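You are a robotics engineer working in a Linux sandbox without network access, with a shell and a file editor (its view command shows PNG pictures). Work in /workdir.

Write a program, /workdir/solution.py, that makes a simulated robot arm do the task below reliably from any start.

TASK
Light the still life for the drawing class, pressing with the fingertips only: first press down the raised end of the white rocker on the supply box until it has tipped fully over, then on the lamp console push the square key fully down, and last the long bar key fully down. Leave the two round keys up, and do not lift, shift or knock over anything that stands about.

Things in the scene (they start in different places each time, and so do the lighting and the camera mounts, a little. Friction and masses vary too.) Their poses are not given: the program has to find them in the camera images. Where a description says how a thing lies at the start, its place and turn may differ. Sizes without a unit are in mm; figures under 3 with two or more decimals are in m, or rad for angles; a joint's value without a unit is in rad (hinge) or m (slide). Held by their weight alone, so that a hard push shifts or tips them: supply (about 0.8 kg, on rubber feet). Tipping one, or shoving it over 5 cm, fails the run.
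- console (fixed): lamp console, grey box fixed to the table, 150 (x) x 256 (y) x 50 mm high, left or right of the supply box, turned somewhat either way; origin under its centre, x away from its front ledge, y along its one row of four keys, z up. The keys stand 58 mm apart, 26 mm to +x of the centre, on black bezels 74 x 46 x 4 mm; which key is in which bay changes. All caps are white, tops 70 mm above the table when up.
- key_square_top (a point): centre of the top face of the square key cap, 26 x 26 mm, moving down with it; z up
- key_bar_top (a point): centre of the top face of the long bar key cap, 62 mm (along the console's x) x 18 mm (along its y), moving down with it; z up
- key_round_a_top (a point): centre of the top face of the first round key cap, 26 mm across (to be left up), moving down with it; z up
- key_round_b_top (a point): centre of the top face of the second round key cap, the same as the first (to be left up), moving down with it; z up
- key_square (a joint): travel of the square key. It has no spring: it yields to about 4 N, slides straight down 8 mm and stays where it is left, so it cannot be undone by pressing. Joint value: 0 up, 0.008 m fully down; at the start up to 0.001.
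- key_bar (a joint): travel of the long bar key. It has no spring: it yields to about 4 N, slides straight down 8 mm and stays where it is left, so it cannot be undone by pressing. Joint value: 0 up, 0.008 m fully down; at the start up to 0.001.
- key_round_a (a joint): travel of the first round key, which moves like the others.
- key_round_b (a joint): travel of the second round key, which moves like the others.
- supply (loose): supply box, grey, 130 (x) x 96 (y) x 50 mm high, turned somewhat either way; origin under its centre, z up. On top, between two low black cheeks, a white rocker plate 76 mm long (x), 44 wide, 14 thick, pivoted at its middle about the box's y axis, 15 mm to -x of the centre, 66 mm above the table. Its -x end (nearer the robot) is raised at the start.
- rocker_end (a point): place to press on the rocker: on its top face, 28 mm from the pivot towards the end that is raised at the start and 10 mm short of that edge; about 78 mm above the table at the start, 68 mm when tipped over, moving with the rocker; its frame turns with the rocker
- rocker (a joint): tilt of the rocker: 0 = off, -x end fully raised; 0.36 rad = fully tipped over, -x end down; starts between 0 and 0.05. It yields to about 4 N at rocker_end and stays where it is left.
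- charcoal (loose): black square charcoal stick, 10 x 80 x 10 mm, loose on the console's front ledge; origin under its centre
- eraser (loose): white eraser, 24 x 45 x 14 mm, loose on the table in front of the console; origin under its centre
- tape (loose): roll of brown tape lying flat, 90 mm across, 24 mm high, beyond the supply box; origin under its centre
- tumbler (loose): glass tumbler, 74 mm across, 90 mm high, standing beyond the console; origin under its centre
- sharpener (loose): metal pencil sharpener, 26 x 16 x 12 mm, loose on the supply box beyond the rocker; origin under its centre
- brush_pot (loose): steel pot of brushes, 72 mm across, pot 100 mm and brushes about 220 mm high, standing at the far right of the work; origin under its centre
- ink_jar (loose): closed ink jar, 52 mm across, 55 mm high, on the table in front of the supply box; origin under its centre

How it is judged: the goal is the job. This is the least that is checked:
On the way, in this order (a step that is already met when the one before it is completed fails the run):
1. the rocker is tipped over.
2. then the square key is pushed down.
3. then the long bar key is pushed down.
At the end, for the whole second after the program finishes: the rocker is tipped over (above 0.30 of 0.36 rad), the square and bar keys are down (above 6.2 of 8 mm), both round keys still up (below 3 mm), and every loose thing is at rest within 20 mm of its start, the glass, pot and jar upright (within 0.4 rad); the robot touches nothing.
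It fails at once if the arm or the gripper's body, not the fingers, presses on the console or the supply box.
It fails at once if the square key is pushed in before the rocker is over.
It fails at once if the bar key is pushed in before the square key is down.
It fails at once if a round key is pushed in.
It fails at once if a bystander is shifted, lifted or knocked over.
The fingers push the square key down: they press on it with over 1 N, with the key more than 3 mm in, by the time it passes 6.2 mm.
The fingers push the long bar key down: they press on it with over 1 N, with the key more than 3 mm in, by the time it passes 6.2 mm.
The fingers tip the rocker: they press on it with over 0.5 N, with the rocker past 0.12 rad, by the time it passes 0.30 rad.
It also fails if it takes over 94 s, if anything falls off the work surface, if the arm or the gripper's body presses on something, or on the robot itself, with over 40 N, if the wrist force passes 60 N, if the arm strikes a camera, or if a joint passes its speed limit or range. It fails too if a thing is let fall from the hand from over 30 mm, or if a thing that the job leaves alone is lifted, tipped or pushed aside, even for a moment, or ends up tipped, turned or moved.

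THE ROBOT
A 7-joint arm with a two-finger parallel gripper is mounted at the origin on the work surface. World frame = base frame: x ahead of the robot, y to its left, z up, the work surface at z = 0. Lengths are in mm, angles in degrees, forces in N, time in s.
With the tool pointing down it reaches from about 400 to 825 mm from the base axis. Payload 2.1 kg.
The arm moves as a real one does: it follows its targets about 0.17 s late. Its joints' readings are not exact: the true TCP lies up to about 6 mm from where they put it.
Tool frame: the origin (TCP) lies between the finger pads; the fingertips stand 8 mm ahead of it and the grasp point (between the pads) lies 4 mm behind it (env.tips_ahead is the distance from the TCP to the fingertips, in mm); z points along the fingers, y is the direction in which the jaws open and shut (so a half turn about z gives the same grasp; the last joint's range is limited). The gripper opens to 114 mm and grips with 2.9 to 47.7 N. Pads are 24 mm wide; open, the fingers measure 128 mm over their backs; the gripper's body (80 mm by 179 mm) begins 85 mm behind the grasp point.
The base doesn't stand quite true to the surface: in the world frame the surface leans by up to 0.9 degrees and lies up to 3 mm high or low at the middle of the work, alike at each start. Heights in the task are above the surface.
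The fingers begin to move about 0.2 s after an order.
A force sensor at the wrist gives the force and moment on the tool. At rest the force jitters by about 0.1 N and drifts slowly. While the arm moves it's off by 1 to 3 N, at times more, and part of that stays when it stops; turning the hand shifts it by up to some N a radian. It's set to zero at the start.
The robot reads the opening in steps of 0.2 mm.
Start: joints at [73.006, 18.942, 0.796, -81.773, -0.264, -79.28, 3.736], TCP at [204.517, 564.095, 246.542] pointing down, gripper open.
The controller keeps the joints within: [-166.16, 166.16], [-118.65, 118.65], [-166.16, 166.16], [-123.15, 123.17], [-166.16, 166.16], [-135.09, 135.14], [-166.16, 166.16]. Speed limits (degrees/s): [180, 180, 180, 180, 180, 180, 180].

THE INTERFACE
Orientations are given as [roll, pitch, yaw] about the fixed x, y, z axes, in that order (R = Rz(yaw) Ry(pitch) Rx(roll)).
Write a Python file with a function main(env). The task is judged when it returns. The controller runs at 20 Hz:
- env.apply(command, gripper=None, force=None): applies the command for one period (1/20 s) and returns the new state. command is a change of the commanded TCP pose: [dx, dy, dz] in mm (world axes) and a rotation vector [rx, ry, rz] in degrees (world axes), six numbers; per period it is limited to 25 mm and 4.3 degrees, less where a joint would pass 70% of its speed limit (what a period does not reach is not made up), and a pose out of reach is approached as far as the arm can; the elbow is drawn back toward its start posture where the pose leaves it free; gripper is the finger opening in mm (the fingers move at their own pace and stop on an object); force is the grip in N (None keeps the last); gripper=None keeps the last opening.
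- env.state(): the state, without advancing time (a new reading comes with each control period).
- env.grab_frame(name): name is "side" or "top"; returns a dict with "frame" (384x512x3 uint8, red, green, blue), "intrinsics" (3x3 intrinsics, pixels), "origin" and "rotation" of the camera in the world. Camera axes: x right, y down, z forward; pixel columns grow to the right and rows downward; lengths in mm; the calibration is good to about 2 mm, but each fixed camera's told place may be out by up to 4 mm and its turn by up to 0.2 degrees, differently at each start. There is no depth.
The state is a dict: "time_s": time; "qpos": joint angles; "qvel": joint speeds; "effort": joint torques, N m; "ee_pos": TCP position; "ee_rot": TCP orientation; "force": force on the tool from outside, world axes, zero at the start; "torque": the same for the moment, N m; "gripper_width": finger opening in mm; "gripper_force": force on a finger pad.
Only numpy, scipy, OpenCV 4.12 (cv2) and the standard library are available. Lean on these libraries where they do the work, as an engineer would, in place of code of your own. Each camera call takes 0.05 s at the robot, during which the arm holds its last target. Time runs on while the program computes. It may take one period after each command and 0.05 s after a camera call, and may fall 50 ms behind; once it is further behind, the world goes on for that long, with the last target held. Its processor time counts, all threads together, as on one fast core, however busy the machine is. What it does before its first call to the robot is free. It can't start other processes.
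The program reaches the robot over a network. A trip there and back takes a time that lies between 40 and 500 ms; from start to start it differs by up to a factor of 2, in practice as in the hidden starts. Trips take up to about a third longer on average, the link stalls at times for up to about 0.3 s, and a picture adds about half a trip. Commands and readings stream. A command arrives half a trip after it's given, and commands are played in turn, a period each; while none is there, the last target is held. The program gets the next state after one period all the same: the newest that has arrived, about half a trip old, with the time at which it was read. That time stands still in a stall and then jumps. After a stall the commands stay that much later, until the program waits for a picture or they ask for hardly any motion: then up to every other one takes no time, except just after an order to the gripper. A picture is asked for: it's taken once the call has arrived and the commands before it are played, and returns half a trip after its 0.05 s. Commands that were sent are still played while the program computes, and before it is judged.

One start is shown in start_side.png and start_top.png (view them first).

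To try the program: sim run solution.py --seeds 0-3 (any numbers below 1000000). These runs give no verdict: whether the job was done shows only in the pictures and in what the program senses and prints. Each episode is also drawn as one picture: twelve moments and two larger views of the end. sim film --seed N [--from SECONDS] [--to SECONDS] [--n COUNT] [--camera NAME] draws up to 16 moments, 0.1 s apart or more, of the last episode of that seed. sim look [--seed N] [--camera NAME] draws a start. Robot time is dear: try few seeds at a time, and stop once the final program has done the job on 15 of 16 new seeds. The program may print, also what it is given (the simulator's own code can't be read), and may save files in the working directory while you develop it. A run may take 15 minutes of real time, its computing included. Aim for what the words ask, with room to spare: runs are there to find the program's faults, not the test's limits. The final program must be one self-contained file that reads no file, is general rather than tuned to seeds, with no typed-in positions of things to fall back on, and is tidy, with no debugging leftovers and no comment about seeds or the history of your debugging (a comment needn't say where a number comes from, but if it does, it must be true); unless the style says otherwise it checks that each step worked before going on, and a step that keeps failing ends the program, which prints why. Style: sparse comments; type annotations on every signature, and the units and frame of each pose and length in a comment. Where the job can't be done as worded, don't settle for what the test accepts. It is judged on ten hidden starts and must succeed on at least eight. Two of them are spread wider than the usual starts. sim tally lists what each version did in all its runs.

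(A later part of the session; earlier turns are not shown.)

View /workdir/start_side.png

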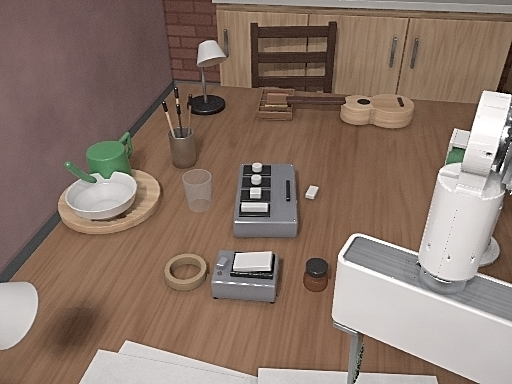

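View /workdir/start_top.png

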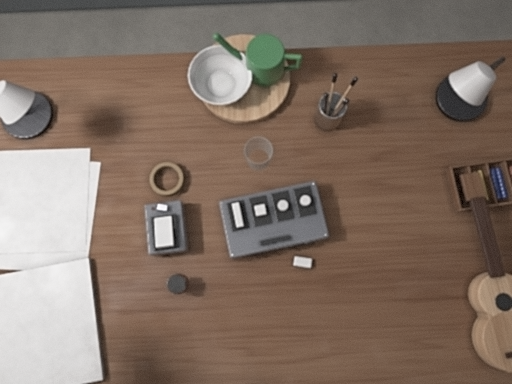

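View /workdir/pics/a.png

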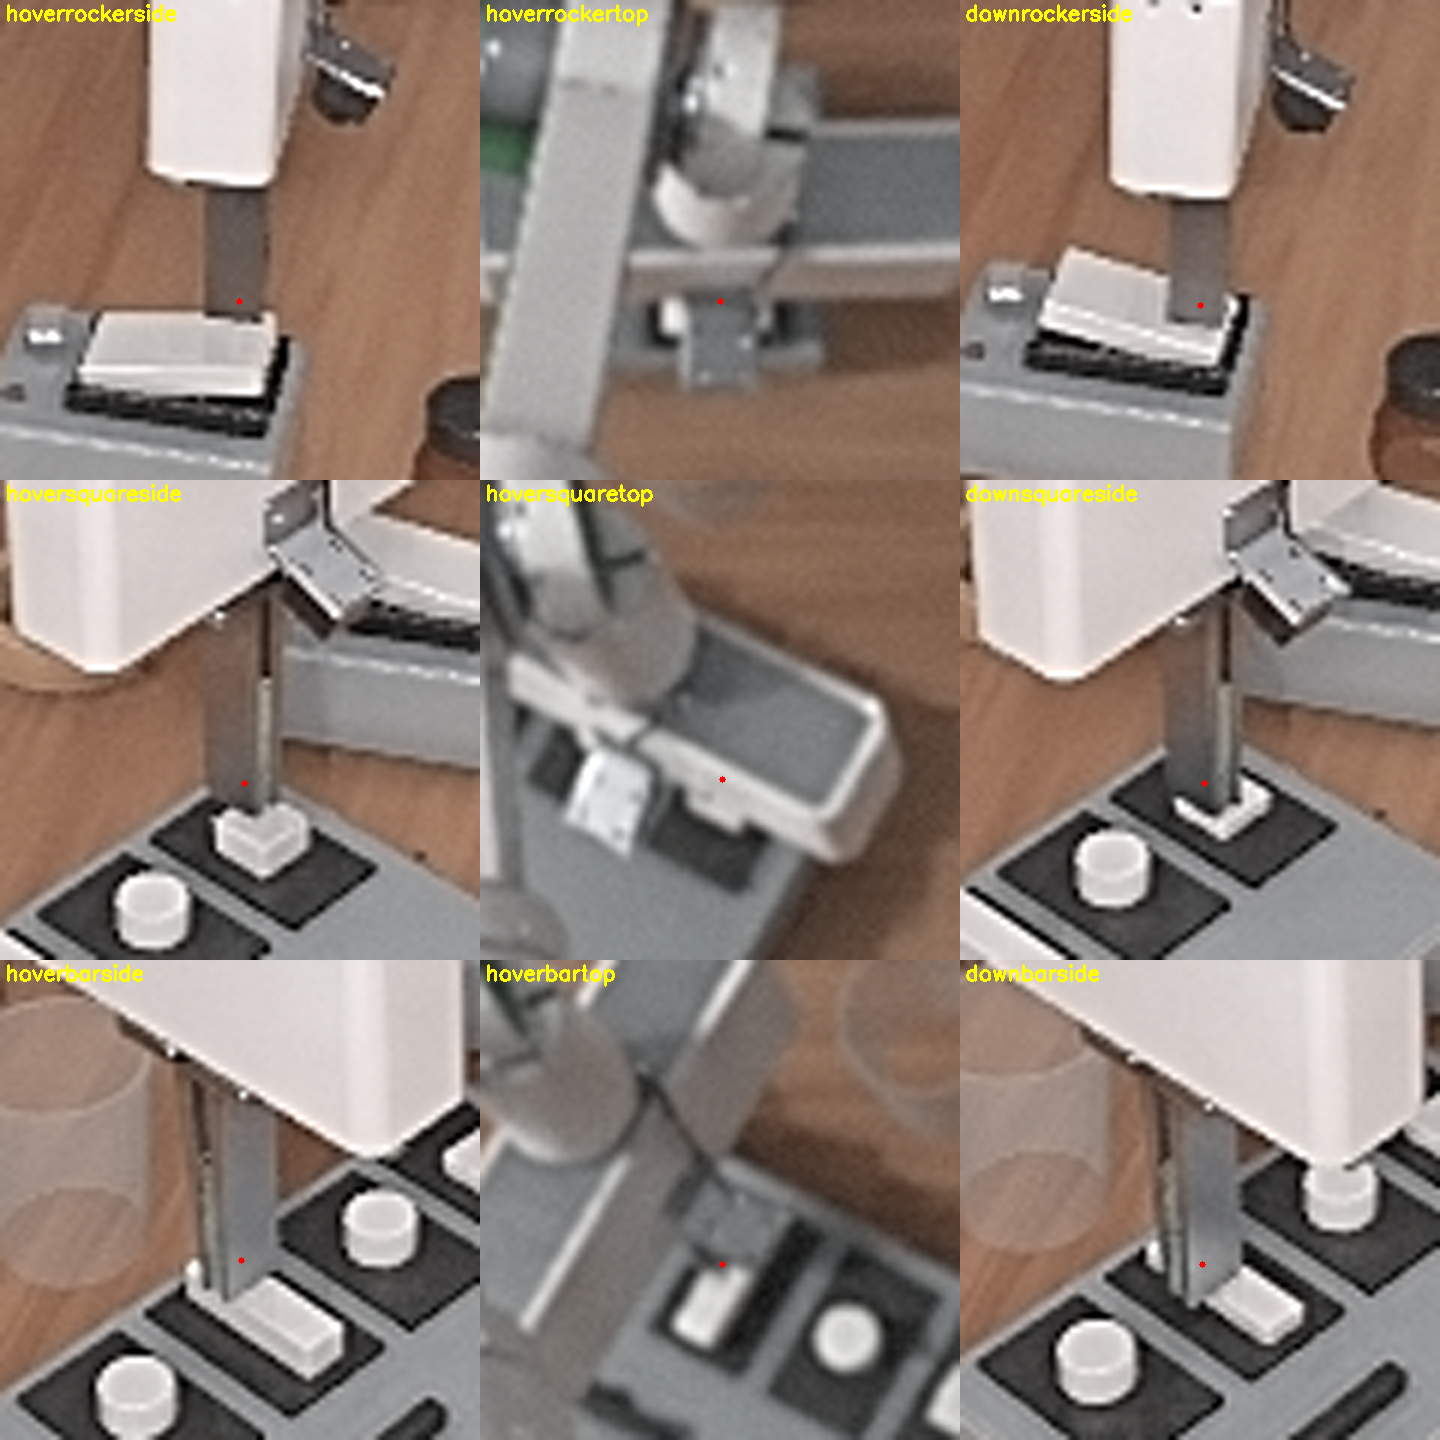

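```bash
cd /workdir; cat > solution.py <<'E'
"""Tip the supply's rocker, then push the console's square key and bar key down.

Lengths are in mm, forces in N, times in s, angles in degrees unless marked rad.
A pose is [x mm, y mm, yaw deg] of a box's own frame in the world frame.
"""
from dataclasses import dataclass
from itertools import permutations
from typing import Any, Callable, Sequence

import cv2
import numpy as np
from scipy.spatial.transform import Rotation

Array = np.ndarray
Solid = tuple[str, Array]  # material, and bottom and top outlines (2, n, 3): mm, box frame

# Things: mm, in the frame of their box.
BAY_Y = (-87.0, -29.0, 29.0, 87.0)
KEY_X, KEY_TOP, KEY_TRAVEL = 26.0, 70.0, 8.0
PIVOT = np.array([-15.0, 0.0, 66.0])
ROCKER_EDGE_TOP = 80.0
ROCKER_SWING = 0.36  # rad
POT_RADIUS, POT_HEIGHT, BRUSH_RADIUS = 36.0, 100.0, 55.0

# Searched part of the table and its cell size: mm, world frame.
PLAN_LOW, PLAN_HIGH, CELL = np.array([100.0, -650.0]), np.array([1100.0, 650.0]), 2.5

# Hand: mm, half sizes along the tool's x and y.
JAW_GAP = 5.0
TIP_HALF = np.array([12.0, 7.0 + JAW_GAP / 2])
BODY_HALF = np.array([40.0, 90.0])

PERIOD = 0.05  # s
TRANSIT_Z = 170.0  # mm, fingertips in the world frame: the hand's body passes over the brushes
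HOVER, MAX_DEPTH = 20.0, 24.0  # mm above and below the expected top of a control
SEEK_SPEED, PUSH_SPEED = 5.0, 2.0  # mm/s
TOUCH_FORCE = 1.6  # N


class Failure(Exception):
    """A step could not be done."""


# ---------------------------------------------------------------- shapes

def place(points: Array, pose: Array) -> Array:
    """Points (mm) from the frame of the box at `pose` to the world frame."""
    turn = Rotation.from_euler("z", pose[2], degrees=True).as_matrix()
    return points @ turn.T + [pose[0], pose[1], 0.0]


def rectangle(length: float, width: float) -> Array:
    """Centred outline: mm along x and y."""
    return np.array([[-1, -1], [1, -1], [1, 1], [-1, 1]]) * [length / 2, width / 2]


def circle(radius: float) -> Array:
    """Centred outline: mm."""
    angles = np.linspace(0, 2 * np.pi, 20, endpoint=False)
    return radius * np.c_[np.cos(angles), np.sin(angles)]


def prism(outline: Array, x: float, y: float, low: float, high: float) -> Array:
    """The outline set at (x, y) between two heights: mm, box frame."""
    return np.array([[[x + u, y + v, z] for u, v in outline] for z in (low, high)])


def key_model(kind: str, y: float, travel: float) -> list[Solid]:
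    """The key in the bay at `y`, pushed in by `travel`: mm, console frame."""
    outline = {"round": circle(13), "square": rectangle(26, 26), "bar": rectangle(62, 18)}[kind]
    return [("bezel", prism(rectangle(74, 46), KEY_X, y, 50, 54)),
            ("cap", prism(outline, KEY_X, y, 54, KEY_TOP - travel))]


def console_model(kinds: Sequence[str]) -> list[Solid]:
    """The console with all keys up, in drawing order: mm, console frame."""
    bezels, caps = zip(*(key_model(kind, y, 0.0) for kind, y in zip(kinds, BAY_Y)))
    return [("box", prism(rectangle(150, 256), 0, 0, 0, 50)), *bezels, *caps]


def supply_model(tilt: float) -> list[Solid]:
    """The supply with its rocker at `tilt` (rad), in drawing order: mm, supply frame."""
    turn = Rotation.from_euler("y", ROCKER_SWING / 2 - tilt).as_matrix()
    return [("box", prism(rectangle(130, 96), 0, 0, 3, 50)),
            ("bezel", prism(rectangle(86, 60), PIVOT[0], 0, 50, 58)),
            ("cap", prism(rectangle(76, 44), 0, 0, -7, 7) @ turn.T + PIVOT)]


# ---------------------------------------------------------------- vision

@dataclass
class View:
    image: Array
    intrinsics: Array  # pixels
    origin: Array  # mm, world frame
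    rotation: Array  # camera axes to world axes

    def project(self, points: Array) -> Array:
        """Pixels of points given in mm, world frame."""
        rays = (points - self.origin) @ self.rotation @ self.intrinsics.T
        return rays[..., :2] / rays[..., 2:]

    def plan(self, z: float) -> Array:
        """The image laid on the world plane at height `z` (mm): rows along x, columns along y."""
        x, y = np.meshgrid(*(np.arange(a, b, CELL) for a, b in zip(PLAN_LOW, PLAN_HIGH)), indexing="ij")
        pixels = self.project(np.dstack([x, y, np.full_like(x, z)])).astype(np.float32)
        return cv2.remap(self.image, pixels, None, cv2.INTER_LINEAR, borderMode=cv2.BORDER_REPLICATE)


def look(env: Any, camera: str) -> View:
    shot = env.grab_frame(camera)
    image = cv2.GaussianBlur(shot["frame"].astype(np.float32), (0, 0), 0.7)
    rotation = Rotation.from_euler("xyz", shot["rotation"], degrees=True).as_matrix()
    return View(image, np.asarray(shot["intrinsics"]), np.asarray(shot["origin"]), rotation)


class Patch:
    """The pixels around a model, compared with flat-coloured drawings of it."""

    FINE = 4  # drawing pixels per image pixel
    MARGIN = 4  # pixels

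    def __init__(self, view: View, solids: list[Solid], pose: Array) -> None:
        corners = np.vstack([outlines.reshape(-1, 3) for _, outlines in solids])
        hull = cv2.convexHull(np.round(view.project(place(corners, pose))).astype(np.int32))
        mask = cv2.fillConvexPoly(np.zeros(view.image.shape[:2], np.uint8), hull, 1)
        mask = cv2.dilate(mask, None, iterations=self.MARGIN)
        if not mask.any():
            raise Failure("a box lies outside a camera's picture")
        left, top, width, height = cv2.boundingRect(mask)
        self.view, self.corner, self.size = view, np.array([left, top]), (width, height)
        self.mask = mask[top:top + height, left:left + width] > 0
        self.pixels = view.image[mask > 0]

    def residual(self, solids: list[Solid], pose: Array) -> Array:
        """Image minus drawing, with the best colour for each material's top and sides."""
        materials = list(dict.fromkeys(material for material, _ in solids))
        labels = np.zeros(np.multiply(self.mask.shape, self.FINE), np.uint8)
        for material, outlines in solids:
            pixels = self.view.project(place(outlines, pose)) - self.corner
            fixed = np.round(((pixels + 0.5) * self.FINE - 0.5) * 16).astype(np.int32)
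            label = 2 * materials.index(material) + 1
            cv2.fillConvexPoly(labels, cv2.convexHull(fixed.reshape(-1, 2)), label, shift=4)
            cv2.fillConvexPoly(labels, fixed[1], label + 1, shift=4)
        layers = [cv2.resize((labels == label).astype(np.float32), self.size, interpolation=cv2.INTER_AREA)
                  for label in range(2 * len(materials) + 1)]
        cover = np.array([cv2.GaussianBlur(layer, (0, 0), 0.7)[self.mask] for layer in layers], float)
        colours = np.linalg.solve(cover @ cover.T + 1e-3 * np.eye(len(cover)), cover @ self.pixels)
        return (self.pixels - cover.T @ colours).ravel()

    def misfit(self, solids: list[Solid], pose: Array) -> float:
        """The share of the patch's variance that the drawing leaves unexplained."""
        return float(np.mean(self.residual(solids, pose) ** 2) / self.pixels.var(axis=0).mean())

    def align(self, solids: list[Solid], pose: Array) -> Array:
        """The best pose near `pose`, by robust Gauss-Newton steps."""
        for _ in range(10):
            error = self.residual(solids, pose)
            weight = 1 / np.hypot(1, error / 25)
            slopes = np.array([self.residual(solids, pose + step) - self.residual(solids, pose - step)
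                               for step in np.eye(3)]) / 2
            change = np.linalg.lstsq((slopes * weight).T, -error * weight, rcond=None)[0]
            pose = pose + np.clip(change, -3, 3)
            if np.abs(change).max() < 0.1:
                break
        return pose


def search(top: View, solids: list[Solid], radius: float) -> Array:
    """Rough pose of a box that fits in `radius` (mm), by matching turned templates."""
    plan = top.plan(60.0)[..., 2]
    shades = {"box": 110, "bezel": 50, "cap": 220}
    half = int(radius / CELL)
    matches = []
    for yaw in np.arange(-80.0, 81.0, 4.0):
        template = np.full((2 * half + 1, 2 * half + 1), 70, np.uint8)
        for material, outlines in solids:
            cells = place(outlines[1], np.array([0, 0, yaw]))[:, 1::-1] / CELL + half
            cv2.fillConvexPoly(template, np.round(cells * 16).astype(np.int32), shades[material], shift=4)
        scores = cv2.matchTemplate(plan, template.astype(np.float32), cv2.TM_CCOEFF_NORMED)
        _, score, _, (column, row) = cv2.minMaxLoc(scores)
        matches.append((score, *(PLAN_LOW + (np.array([row, column]) + half) * CELL), yaw))
    return np.array(max(matches)[1:])


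@dataclass
class Box:
    pose: Array  # world frame, from both cameras
    side_pose: Array  # world frame, as the side camera alone has it


def locate(name: str, top: View, side: View, solids: list[Solid], rough: Array) -> Box:
    patch = Patch(top, solids, rough)
    top_pose = patch.align(solids, rough)
    if patch.misfit(solids, top_pose) > 0.4:
        raise Failure(f"the {name} was not found in the top picture")
    side_pose = Patch(side, solids, top_pose).align(solids, top_pose)
    if np.linalg.norm(side_pose[:2] - top_pose[:2]) > 22 or abs(side_pose[2] - top_pose[2]) > 5:
        return Box(top_pose, top_pose)
    # The point (mm, world frame) nearest to both sight lines and to the stated height.
    rows, values = [np.array([[0.0, 0.0, 1.0]])], [np.array([KEY_TOP])]
    for view, pose in ((top, top_pose), (side, side_pose)):
        sight = np.r_[pose[:2], KEY_TOP] - view.origin
        rows.append(np.eye(3) - np.outer(sight, sight) / (sight @ sight))
        values.append(rows[-1] @ view.origin)
    point = np.linalg.lstsq(np.vstack(rows), np.concatenate(values), rcond=None)[0]
    return Box(np.r_[point[:2], top_pose[2]], side_pose)


def key_order(top: View, pose: Array) -> tuple[str, ...]:
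    """Which key is in which bay of the console at `pose`."""
    orders = sorted(set(permutations(("round", "round", "square", "bar"))))
    patch = Patch(top, console_model(orders[0]), pose)
    return min(orders, key=lambda order: patch.misfit(console_model(order), pose))


def find_pot(top: View, boxes: Sequence[Box]) -> Array:
    """Axis of the brush pot (x, y in mm, world frame): a dark grey disc ringed by table."""
    red, green, blue = cv2.split(top.plan(POT_HEIGHT))
    wood = np.clip((red - np.maximum(green, blue)) / (red + 10) / 0.15, 0, 1)
    dark_grey = (1 - wood) * (np.abs(green - blue) < 0.2 * green) * np.clip(2 - red / np.median(red) * 1.5, 0, 1)
    radii = np.hypot(*np.mgrid[-24:25, -24:25]) * CELL
    mouth, ring = radii < POT_RADIUS - 2, (radii > POT_RADIUS + 8) & (radii < POT_RADIUS + 22)
    score = cv2.filter2D(dark_grey, -1, mouth / mouth.sum()) * cv2.filter2D(wood, -1, ring / ring.sum())
    # The pot stands beyond the boxes; the ink jar, whose lid looks alike, in front of them.
    score[:int((min(box.pose[0] for box in boxes) - PLAN_LOW[0]) / CELL)] = 0
    return PLAN_LOW + np.array(np.unravel_index(score.argmax(), score.shape)) * CELL


def seen_value(side: View, model: Callable[[float], list[Solid]], pose: Array, values: Array) -> float:
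    """The joint value among `values` whose model, at `pose`, best explains the picture."""
    patch = Patch(side, model(values[0]) + model(values[-1]), pose)
    return float(min(values, key=lambda value: patch.misfit(model(value), pose)))


# ---------------------------------------------------------------- motion

def pointing_down(yaw: float) -> Rotation:
    """Tool orientation in the world frame for `yaw` (deg)."""
    return Rotation.from_euler("xyz", [180.0, 0.0, yaw], degrees=True)


class Arm:
    """Streams targets for the fingertips: mm, world frame."""

    def __init__(self, env: Any) -> None:
        self.env = env
        self.state = env.state()
        self.target = self.tip()
        self.turn = Rotation.from_euler("xyz", self.state["ee_rot"], degrees=True)

    def tip(self) -> Array:
        """Where the joints' readings put the fingertips: mm, world frame."""
        return np.asarray(self.state["ee_pos"]) - [0.0, 0.0, self.env.tips_ahead]

    def step(self, target: Array, turn: Rotation) -> bool:
        """Send one period's target (mm, world frame); tell whether a new reading came."""
        before = self.state["time_s"]
        command = np.r_[target - self.target, (turn * self.turn.inv()).as_rotvec(degrees=True)]
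        self.state = self.env.apply(command, gripper=JAW_GAP)
        self.target, self.turn = target, turn
        return self.state["time_s"] > before

    def move(self, goal: Array, yaw: float, speed: float = 200.0) -> None:
        """Swing about the base to `goal` (mm, world frame) and `yaw` (deg), at up to `speed` (mm/s)."""
        start, end = (np.array([np.hypot(*p[:2]), np.arctan2(p[1], p[0]), p[2]]) for p in (self.target, goal))
        first_turn = self.turn
        swing = (pointing_down(yaw) * first_turn.inv()).as_rotvec(degrees=True)
        duration = 1.5 * max(np.linalg.norm(goal - self.target) / speed, np.linalg.norm(swing) / 45, 0.2)
        for share in np.linspace(0, 1, int(duration / PERIOD) + 1)[1:]:
            eased = share ** 2 * (3 - 2 * share)
            radius, bearing, z = start + eased * (end - start)
            self.step(np.array([radius * np.cos(bearing), radius * np.sin(bearing), z]),
                      Rotation.from_rotvec(eased * swing, degrees=True) * first_turn)

    def settle(self) -> float:
        """Wait in free air until the arm rests at its target; return the force's zero along z (N)."""
        tips, forces = [], []
        for _ in range(int(3.0 / PERIOD)):
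            if self.step(self.target, self.turn):
                tips.append(self.tip())
                forces.append(self.state["force"][2])
            if (len(tips) >= 6 and np.ptp(tips[-6:], axis=0).max() < 0.4
                    and np.linalg.norm(tips[-1] - self.target) < 5):
                self.target = tips[-1]
                return float(np.mean(forces[-6:]))
        raise Failure(f"the arm did not reach {np.round(self.target)} mm")

    def press(self, top: Array, yaw: float, drift: Array, force: float) -> tuple[float, float]:
        """Push on the point `top` (mm, world frame) until it resists with `force` (N), then lift.

        Once in touch the tips go `drift` (mm, world frame) sideways per mm down.
        Returns the heights of the first touch and of the stop: mm, world frame.
        """
        hover = top + [0.0, 0.0, HOVER]
        self.move(np.r_[top[:2], max(self.target[2], TRANSIT_Z)], yaw, speed=280.0)
        self.move(hover, yaw)
        zero = self.settle()
        self.move(hover, yaw)
        touch, load, fresh = self.tip()[2], 0.0, True
        while load < force and self.target[2] > top[2] - MAX_DEPTH:
            velocity = PUSH_SPEED * (drift - [0, 0, 1]) if load > TOUCH_FORCE else np.array([0, 0, -SEEK_SPEED])
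            fresh = self.step(self.target + velocity * PERIOD * fresh, self.turn)
            load = self.state["force"][2] - zero
            if load < TOUCH_FORCE:
                touch = self.tip()[2]
        for _ in range(8):
            self.step(self.target, self.turn)
        stop = self.tip()[2]
        self.move(self.target + [0.0, 0.0, 15.0], yaw, speed=50.0)
        self.move(np.r_[self.target[:2], TRANSIT_Z], yaw)
        return touch, stop


# ---------------------------------------------------------------- task

def hand_yaw(point: Array, box_yaw: float, pot: Array) -> float:
    """The world yaw (deg) nearest the box's that keeps the hand over `point` (mm, world) off the brushes."""
    def merit(yaw: float) -> float:
        offset = place(np.r_[pot - point[:2], 0.0], np.array([0, 0, -yaw]))[:2]
        clearance = np.linalg.norm(np.maximum(np.abs(offset) - BODY_HALF, 0)) - BRUSH_RADIUS
        return min(clearance, 50.0) - 0.1 * abs(yaw - box_yaw)

    return float(max(box_yaw + np.arange(-90.0, 91.0, 5.0), key=merit))


def tip_rocker(arm: Arm, supply: Box, pot: Array) -> None:
    yaw = hand_yaw(place(PIVOT - [35, 0, 0], supply.pose), supply.pose[2], pot)
    skew = np.radians(yaw - supply.pose[2])
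    tip_reach = TIP_HALF @ np.abs([np.cos(skew), np.sin(skew)])  # mm along the rocker
    drift = place(np.array([-0.3, 0.0, 0.0]), supply.pose * [0, 0, 1])  # the arc of the rocker's top
    lever = 22.0  # mm from the pivot to the tips' nearest edge
    for force in (10.0, 14.0, 16.0):
        top = place(np.array([PIVOT[0] - lever - tip_reach, 0.0, ROCKER_EDGE_TOP]), supply.pose)
        touch, stop = arm.press(top, yaw, drift, force)
        tilt = seen_value(look(arm.env, "side"), supply_model, supply.side_pose, np.arange(-0.04, 0.45, 0.01))
        print(f"rocker: gave way by {touch - stop:.1f} mm, seen at {tilt:.2f} rad")
        if tilt > 0.315:
            return
        lever += -10.0 if stop < ROCKER_EDGE_TOP - 19 else 4.0  # beyond the end, or too near the pivot
    raise Failure("the rocker did not tip over")


def push_key(arm: Arm, console: Box, kind: str, bay_y: float, pot: Array) -> None:
    for shift, force in ((0.0, 8.5), (10.0, 13.0), (-10.0, 13.0)):  # mm along the console's y; N
        top = place(np.array([KEY_X, bay_y + shift, KEY_TOP]), console.pose)
        touch, stop = arm.press(top, hand_yaw(top, console.pose[2], pot), np.zeros(3), force)
        travel = seen_value(look(arm.env, "side"), lambda value: key_model(kind, bay_y, value),
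                            console.side_pose, np.arange(-2.0, 12.0, 0.5))
        print(f"{kind} key: gave way by {touch - stop:.1f} mm, seen {travel:.1f} mm down")
        if max(touch - stop, travel) > KEY_TRAVEL - 1.3:
            return
    raise Failure(f"the {kind} key did not go down")


def survey(env: Any) -> tuple[Box, Box, tuple[str, ...], Array]:
    """The supply, the console, the keys by bay and the brush pot's axis (mm, world frame)."""
    problem = ""
    for _ in range(3):
        top, side = look(env, "top"), look(env, "side")
        try:
            supply = locate("supply", top, side, supply_model(0.025), search(top, supply_model(0.025), 75.0))
            plain = console_model(["round"] * 4)
            rough = search(top, plain, 140.0)
            rough = Patch(top, plain, rough).align(plain, rough)
            kinds = key_order(top, rough)
            console = locate("console", top, side, console_model(kinds), rough)
            return supply, console, kinds, find_pot(top, (supply, console))
        except Failure as failure:
            problem = str(failure)
    raise Failure(problem)


def main(env: Any) -> None:
    try:
        supply, console, kinds, pot = survey(env)
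        arm = Arm(env)
        tip_rocker(arm, supply, pot)
        for kind in ("square", "bar"):
            push_key(arm, console, kind, BAY_Y[kinds.index(kind)], pot)
        print("Done.")
    except Failure as failure:
        print(f"Stopped: {failure}.")
E
for s in $(seq 26 65); do sim look --seed $s --camera top >/dev/null; done; ls pics | wc -l
cat > t2.py <<'E'
import glob,re,time
from solution import *
K=np.array([[455.01,0,256.18],[0,455.01,193.94],[0,0,1]])
class E:
    def __init__(s,im): s.im=im
    def grab_frame(s,n): return dict(frame=s.im,intrinsics=K,origin=np.array([285,-42,1212.]),rotation=[-168.2,.8,-92])
fs=sorted(glob.glob('pics/look_*.png'),key=lambda f:int(re.findall(r'\d+',f)[0]))[6:]
ims=[]
for f in fs:
    im=cv2.imread(f); top=look(E(im[...,::-1]),'top'); t=time.process_time()
    m=supply_model(.025);r=search(top,m,75);P=Patch(top,m,r);ps=P.align(m,r);ms=P.misfit(m,ps)
    pl=console_model(['round']*4);r=search(top,pl,140);r=Patch(top,pl,r).align(pl,r);k=key_order(top,r)
    m=console_model(k);P=Patch(top,m,r);pc=P.align(m,r);mc=P.misfit(m,pc)
    e=sorted(P.misfit(console_model(o),r) for o in set(permutations(k)))
    pot=find_pot(top,[Box(ps,ps),Box(pc,pc)])
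    out=[]
    for p,by in [(place(PIVOT-[35,0,0],ps),ps[2])]+[(place(np.array([26,BAY_Y[k.index(n)],70.]),pc),pc[2]) for n in('square','bar')]:
        y=hand_yaw(p,by,pot);o=place(np.r_[pot-p[:2],0],np.array([0,0,-y]))[:2]
        out.append((round(np.hypot(*p[:2])),round(y-by),round(np.linalg.norm(np.maximum(np.abs(o)-BODY_HALF,0))-55)))
    print(f[10:-4],ps.round(),pc.round(),f'{ms:.2f} {mc:.2f} margin {e[1]/e[0]:.2f}',pot,out,round(time.process_time()-t,2))
    for n,c in (('square',(0,0,255)),('bar',(255,0,0))):
        u=top.project(place(np.array([-10,BAY_Y[k.index(n)],70.]),pc));cv2.circle(im,tuple(u.round().astype(int)),4,c,-1)
    cv2.circle(im,tuple(top.project(place(PIVOT-[30,0,0],ps)).round().astype(int)),3,(0,160,0),-1)
    cv2.circle(im,tuple(top.project(np.r_[pot,100]).round().astype(int)),18,(0,255,255),1)
    ims.append(im[60:320,70:450])
for j in range(0,len(ims),30): cv2.imwrite(f'pics/t{j}.png',np.vstack([np.hstack(ims[i:i+5]) for i in range(j,j+30,5)]))
E
OMP_NUM_THREADS=1 OPENBLAS_NUM_THREADS=1 python3 t2.py
```

View /workdir/pics/t0.png

View /workdir/pics/t30.png

```text
69
7 [ 401. -175.    3.] [454. 106. -19.] 0.17 0.25 margin 1.13 [760. 555.] [(394, 0, 687), (503, 0, 358), (537, 0, 301)] 0.35
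8 [505. 278.   5.] [433. -20. -19.] 0.18 0.17 margin 1.21 [852.5 472.5] [(532, 0, 325), (467, 0, 458), (442, 0, 569)] 0.35
9 [467. -95.  18.] [403. 211.  22.] 0.21 0.29 margin 1.12 [ 785. -220.] [(434, 0, 248), (484, 0, 443), (497, 0, 499)] 0.41
10 [536. 203.  -9.] [463. -92.   1.] 0.20 0.23 margin 1.16 [ 742.5 -250. ] [(530, 0, 376), (504, 0, 161), (488, 0, 210)] 0.34
11 [570. 104. -10.] [ 535. -214.   15.] 0.16 0.23 margin 1.19 [832.5 525. ] [(532, 0, 364), (552, 0, 563), (651, 0, 701)] 0.36
12 [500. -38. -32.] [582. 226. -37.] 0.16 0.32 margin 1.08 [ 685.  -552.5] [(458, 0, 450), (615, 0, 599), (712, 0, 683)] 0.34
13 [469.  87. -21.] [ 442. -247.  -19.] 0.17 0.23 margin 1.14 [ 642.5 -372.5] [(435, 0, 382), (553, 0, 110), (537, 0, 110)] 0.36
14 [542. 234. -28.] [426. -47. -19.] 0.20 0.19 margin 1.19 [ 752.5 -220. ] [(561, 0, 406), (444, 0, 244), (449, 0, 244)] 0.38
15 [536. 253.   3.] [484. -38.   8.] 0.18 0.19 margin 1.19 [ 782.5 -267.5] [(547, 0, 443), (535, 0, 163), (506, 0, 232)] 0.34
16 [ 474. -219.  -16.] [541. 106. -28.] 0.14 0.24 margin 1.12 [ 732.5 -547.5] [(473, 0, 327), (554, 0, 496), (628, 0, 579)] 0.35
17 [478. -94.   4.] [522. 203. -19.] 0.16 0.25 margin 1.08 [ 672.5 -327.5] [(439, 0, 190), (530, 0, 317), (562, 0, 362)] 0.35
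18 [ 549. -105.   13.] [563. 193.   3.] 0.16 0.19 margin 1.14 [ 720.  -562.5] [(514, 0, 346), (604, 0, 533), (614, 0, 591)] 0.34
19 [ 600. -253.   20.] [551.  44.  20.] 0.14 0.24 margin 1.13 [ 792.5 -325. ] [(615, 0, 117), (606, 0, 200), (562, 0, 373)] 0.36
20 [ 466. -124.    9.] [493. 169.  -9.] 0.16 0.20 margin 1.18 [ 712.5 -522.5] [(437, 0, 337), (558, 0, 588), (532, 0, 535)] 0.34
21 [667. 195.  11.] [ 623. -125.   -9.] 0.16 0.15 margin 1.28 [ 737.5 -515. ] [(645, 0, 566), (663, 0, 216), (660, 0, 270)] 0.33
22 [ 457. -175.  -28.] [535.  99. -29.] 0.18 0.26 margin 1.10 [ 720.  -512.5] [(440, 0, 354), (515, 0, 421), (583, 0, 494)] 0.35
23 [507. 136.   6.] [ 479. -130.   -2.] 0.16 0.21 margin 1.14 [ 717.5 -217.5] [(475, 0, 282), (516, 0, 121), (529, 0, 120)] 0.33
24 [556. -74.  -7.] [537. 214. -11.] 0.13 0.18 margin 1.23 [ 715. -250.] [(511, 0, 145), (616, 0, 356), (650, 0, 408)] 0.34
25 [528.  65. -18.] [ 541. -228.   -2.] 0.16 0.16 margin 1.31 [ 710.  -557.5] [(488, 0, 527), (587, 0, 285), (602, 0, 231)] 0.33
26 [ 535. -240.   22.] [496.  45.   5.] 0.14 0.25 margin 1.11 [ 745.  -547.5] [(553, 0, 233), (524, 0, 511), (525, 0, 455)] 0.33
27 [563. -70. -22.] [582. 215.  -1.] 0.14 0.22 margin 1.12 [ 720. -200.] [(519, 0, 150), (635, 0, 249), (619, 0, 193)] 0.35
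28 [500. 171. -22.] [ 472. -104.  -18.] 0.22 0.19 margin 1.19 [ 762.5 -262.5] [(492, 0, 412), (508, 0, 204), (509, 0, 204)] 0.35
29 [ 476. -102.   13.] [574. 217. -24.] 0.21 0.29 margin 1.12 [770.  497.5] [(442, 0, 553), (695, 0, 104), (653, 0, 162)] 0.33
30 [ 561. -279.    6.] [485.  43.   2.] 0.15 0.19 margin 1.21 [ 845.  -357.5] [(585, 0, 230), (512, 0, 351), (515, 0, 395)] 0.32
31 [ 544. -168.  -18.] [510. 115.   0.] 0.17 0.23 margin 1.14 [ 712.5 -540. ] [(519, 0, 301), (555, 0, 555), (537, 0, 442)] 0.35
32 [536. 122.  -1.] [ 575. -174.   10.] 0.16 0.21 margin 1.16 [ 760. -490.] [(501, 0, 518), (591, 0, 291), (612, 0, 234)] 0.33
33 [ 540. -153.  -20.] [589. 154. -23.] 0.20 0.26 margin 1.12 [ 727.5 -277.5] [(511, 0, 174), (613, 0, 267), (685, 0, 356)] 0.34
34 [575. 125. -26.] [ 439. -163.  -38.] 0.20 0.19 margin 1.16 [795. 545.] [(550, 0, 330), (502, 0, 618), (524, 0, 562)] 0.35
35 [ 490. -137.    4.] [509. 168.  -6.] 0.14 0.28 margin 1.11 [ 705. -535.] [(462, 0, 322), (549, 0, 541), (532, 0, 486)] 0.33
36 [561. 223.  10.] [ 502. -103.   11.] 0.23 0.25 margin 1.12 [ 735. -545.] [(554, 0, 643), (548, 0, 313), (526, 0, 370)] 0.34
37 [497. -73.  25.] [403. 215.   5.] 0.15 0.24 margin 1.11 [ 720.  -517.5] [(461, 0, 353), (457, 0, 554), (492, 0, 666)] 0.37
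38 [570.  24. -37.] [ 430. -260.  -12.] 0.15 0.17 margin 1.19 [ 722.5 -317.5] [(533, 0, 294), (560, 0, 177), (519, 0, 177)] 0.31
39 [ 495. -114.  -18.] [559. 194. -14.] 0.20 0.24 margin 1.06 [ 737.5 -555. ] [(458, 0, 401), (573, 0, 528), (629, 0, 631)] 0.34
40 [464. 118. -10.] [ 471. -166.   -8.] 0.15 0.17 margin 1.21 [ 662.5 -267.5] [(434, 0, 319), (520, 0, 83), (531, 0, 82)] 0.34
41 [547. 129. -20.] [ 475. -150.  -32.] 0.12 0.14 margin 1.30 [785.  497.5] [(521, 0, 299), (531, 0, 543), (517, 0, 601)] 0.34
42 [ 505. -121.  -15.] [625. 184.  -7.] 0.14 0.20 margin 1.17 [ 745. -540.] [(469, 0, 377), (665, 0, 547), (713, 0, 661)] 0.35
43 [ 563. -102.   12.] [628. 177.   8.] 0.18 0.29 margin 1.08 [ 722.5 -525. ] [(527, 0, 310), (675, 0, 534), (695, 0, 650)] 0.35
44 [ 437. -185.  -10.] [450. 112.  12.] 0.18 0.26 margin 1.12 [ 630.  -282.5] [(425, 0, 163), (491, 0, 308), (495, 0, 193)] 0.35
45 [ 512. -150.   -4.] [498. 120.  21.] 0.17 0.26 margin 1.14 [ 717.5 -267.5] [(484, 0, 169), (536, 0, 324), (535, 0, 382)] 0.35
46 [ 561. -172.    5.] [559. 120.  14.] 0.15 0.21 margin 1.15 [ 727.5 -307.5] [(541, 0, 120), (602, 0, 397), (598, 0, 339)] 0.35
47 [ 577. -128.    6.] [602. 172.  -0.] 0.22 0.21 margin 1.19 [ 755. -535.] [(544, 0, 309), (644, 0, 540), (680, 0, 654)] 0.32
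48 [ 609. -266.   20.] [552.  59. -10.] 0.18 0.20 margin 1.18 [ 842.5 -265. ] [(629, 0, 175), (609, 0, 329), (588, 0, 291)] 0.34
49 [ 473. -120.   -1.] [459. 171.   6.] 0.16 0.24 margin 1.16 [ 725.  -562.5] [(440, 0, 385), (542, 0, 709), (523, 0, 652)] 0.34
50 [ 392. -233.    1.] [470.  88. -13.] 0.20 0.22 margin 1.17 [ 737.5 -547.5] [(415, 0, 363), (514, 0, 547), (475, 0, 456)] 0.35
51 [ 586. -168.   14.] [571. 152.  31.] 0.26 0.33 margin 1.08 [ 740.  -257.5] [(567, 0, 87), (624, 0, 268), (644, 0, 211)] 0.37
52 [522. 266. -11.] [475.  -7. -12.] 0.24 0.18 margin 1.19 [ 712.5 -282.5] [(547, 0, 455), (496, 0, 190), (493, 0, 172)] 0.32
53 [434. 253.  -8.] [483. -26.  -9.] 0.20 0.19 margin 1.21 [ 730.  -282.5] [(464, 0, 494), (509, 0, 165), (525, 0, 249)] 0.33
54 [557.  85.  -9.] [ 472. -209.   -0.] 0.19 0.19 margin 1.25 [ 757.5 -515. ] [(516, 0, 505), (514, 0, 318), (530, 0, 273)] 0.3
55 [519. 244. -25.] [451. -55.  -8.] 0.20 0.18 margin 1.22 [802.5 530. ] [(543, 0, 269), (482, 0, 492), (481, 0, 546)] 0.32
56 [546.  70.   9.] [ 468. -224.  -20.] 0.15 0.22 margin 1.17 [ 642.5 -387.5] [(501, 0, 323), (543, 0, 102), (559, 0, 99)] 0.37
57 [ 552. -197.   10.] [485.  83.  26.] 0.16 0.20 margin 1.16 [ 762.5 -200. ] [(543, 0, 162), (546, 0, 153), (502, 0, 322)] 0.35
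58 [510. -93.  29.] [425. 213.  14.] 0.15 0.24 margin 1.11 [ 737.5 -552.5] [(481, 0, 367), (490, 0, 588), (496, 0, 646)] 0.35
59 [ 520. -105.  -33.] [577. 165. -40.] 0.16 0.28 margin 1.10 [ 672.5 -267.5] [(485, 0, 172), (688, 0, 336), (548, 0, 245)] 0.33
60 [508.  63.  10.] [ 420. -266.  -14.] 0.17 0.19 margin 1.22 [ 782.5 -497.5] [(462, 0, 486), (554, 0, 287), (531, 0, 287)] 0.33
61 [485. 221.  17.] [520. -54.  17.] 0.23 0.19 margin 1.16 [ 727.5 -537.5] [(484, 0, 652), (537, 0, 407), (558, 0, 349)] 0.33
62 [426. 271.  39.] [532.   1.  29.] 0.20 0.20 margin 1.19 [785.  527.5] [(455, 0, 395), (569, 0, 440), (600, 0, 475)] 0.35
63 [513. 256.  15.] [519. -35.  -9.] 0.23 0.22 margin 1.14 [785.  532.5] [(524, 0, 306), (544, 0, 496), (546, 0, 553)] 0.32
64 [579. 205. -18.] [ 486. -135.  -10.] 0.21 0.22 margin 1.15 [765. 575.] [(575, 0, 273), (545, 0, 694), (528, 0, 579)] 0.34
65 [ 541. -200.    0.] [504. 100.   7.] 0.17 0.29 margin 1.10 [ 747.5 -542.5] [(530, 0, 278), (538, 0, 502), (540, 0, 445)] 0.37
66 [604.  97.  14.] [ 544. -181.  -17.] 0.15 0.19 margin 1.18 [ 742.5 -305. ] [(562, 0, 281), (608, 0, 105), (599, 0, 105)] 0.35
```

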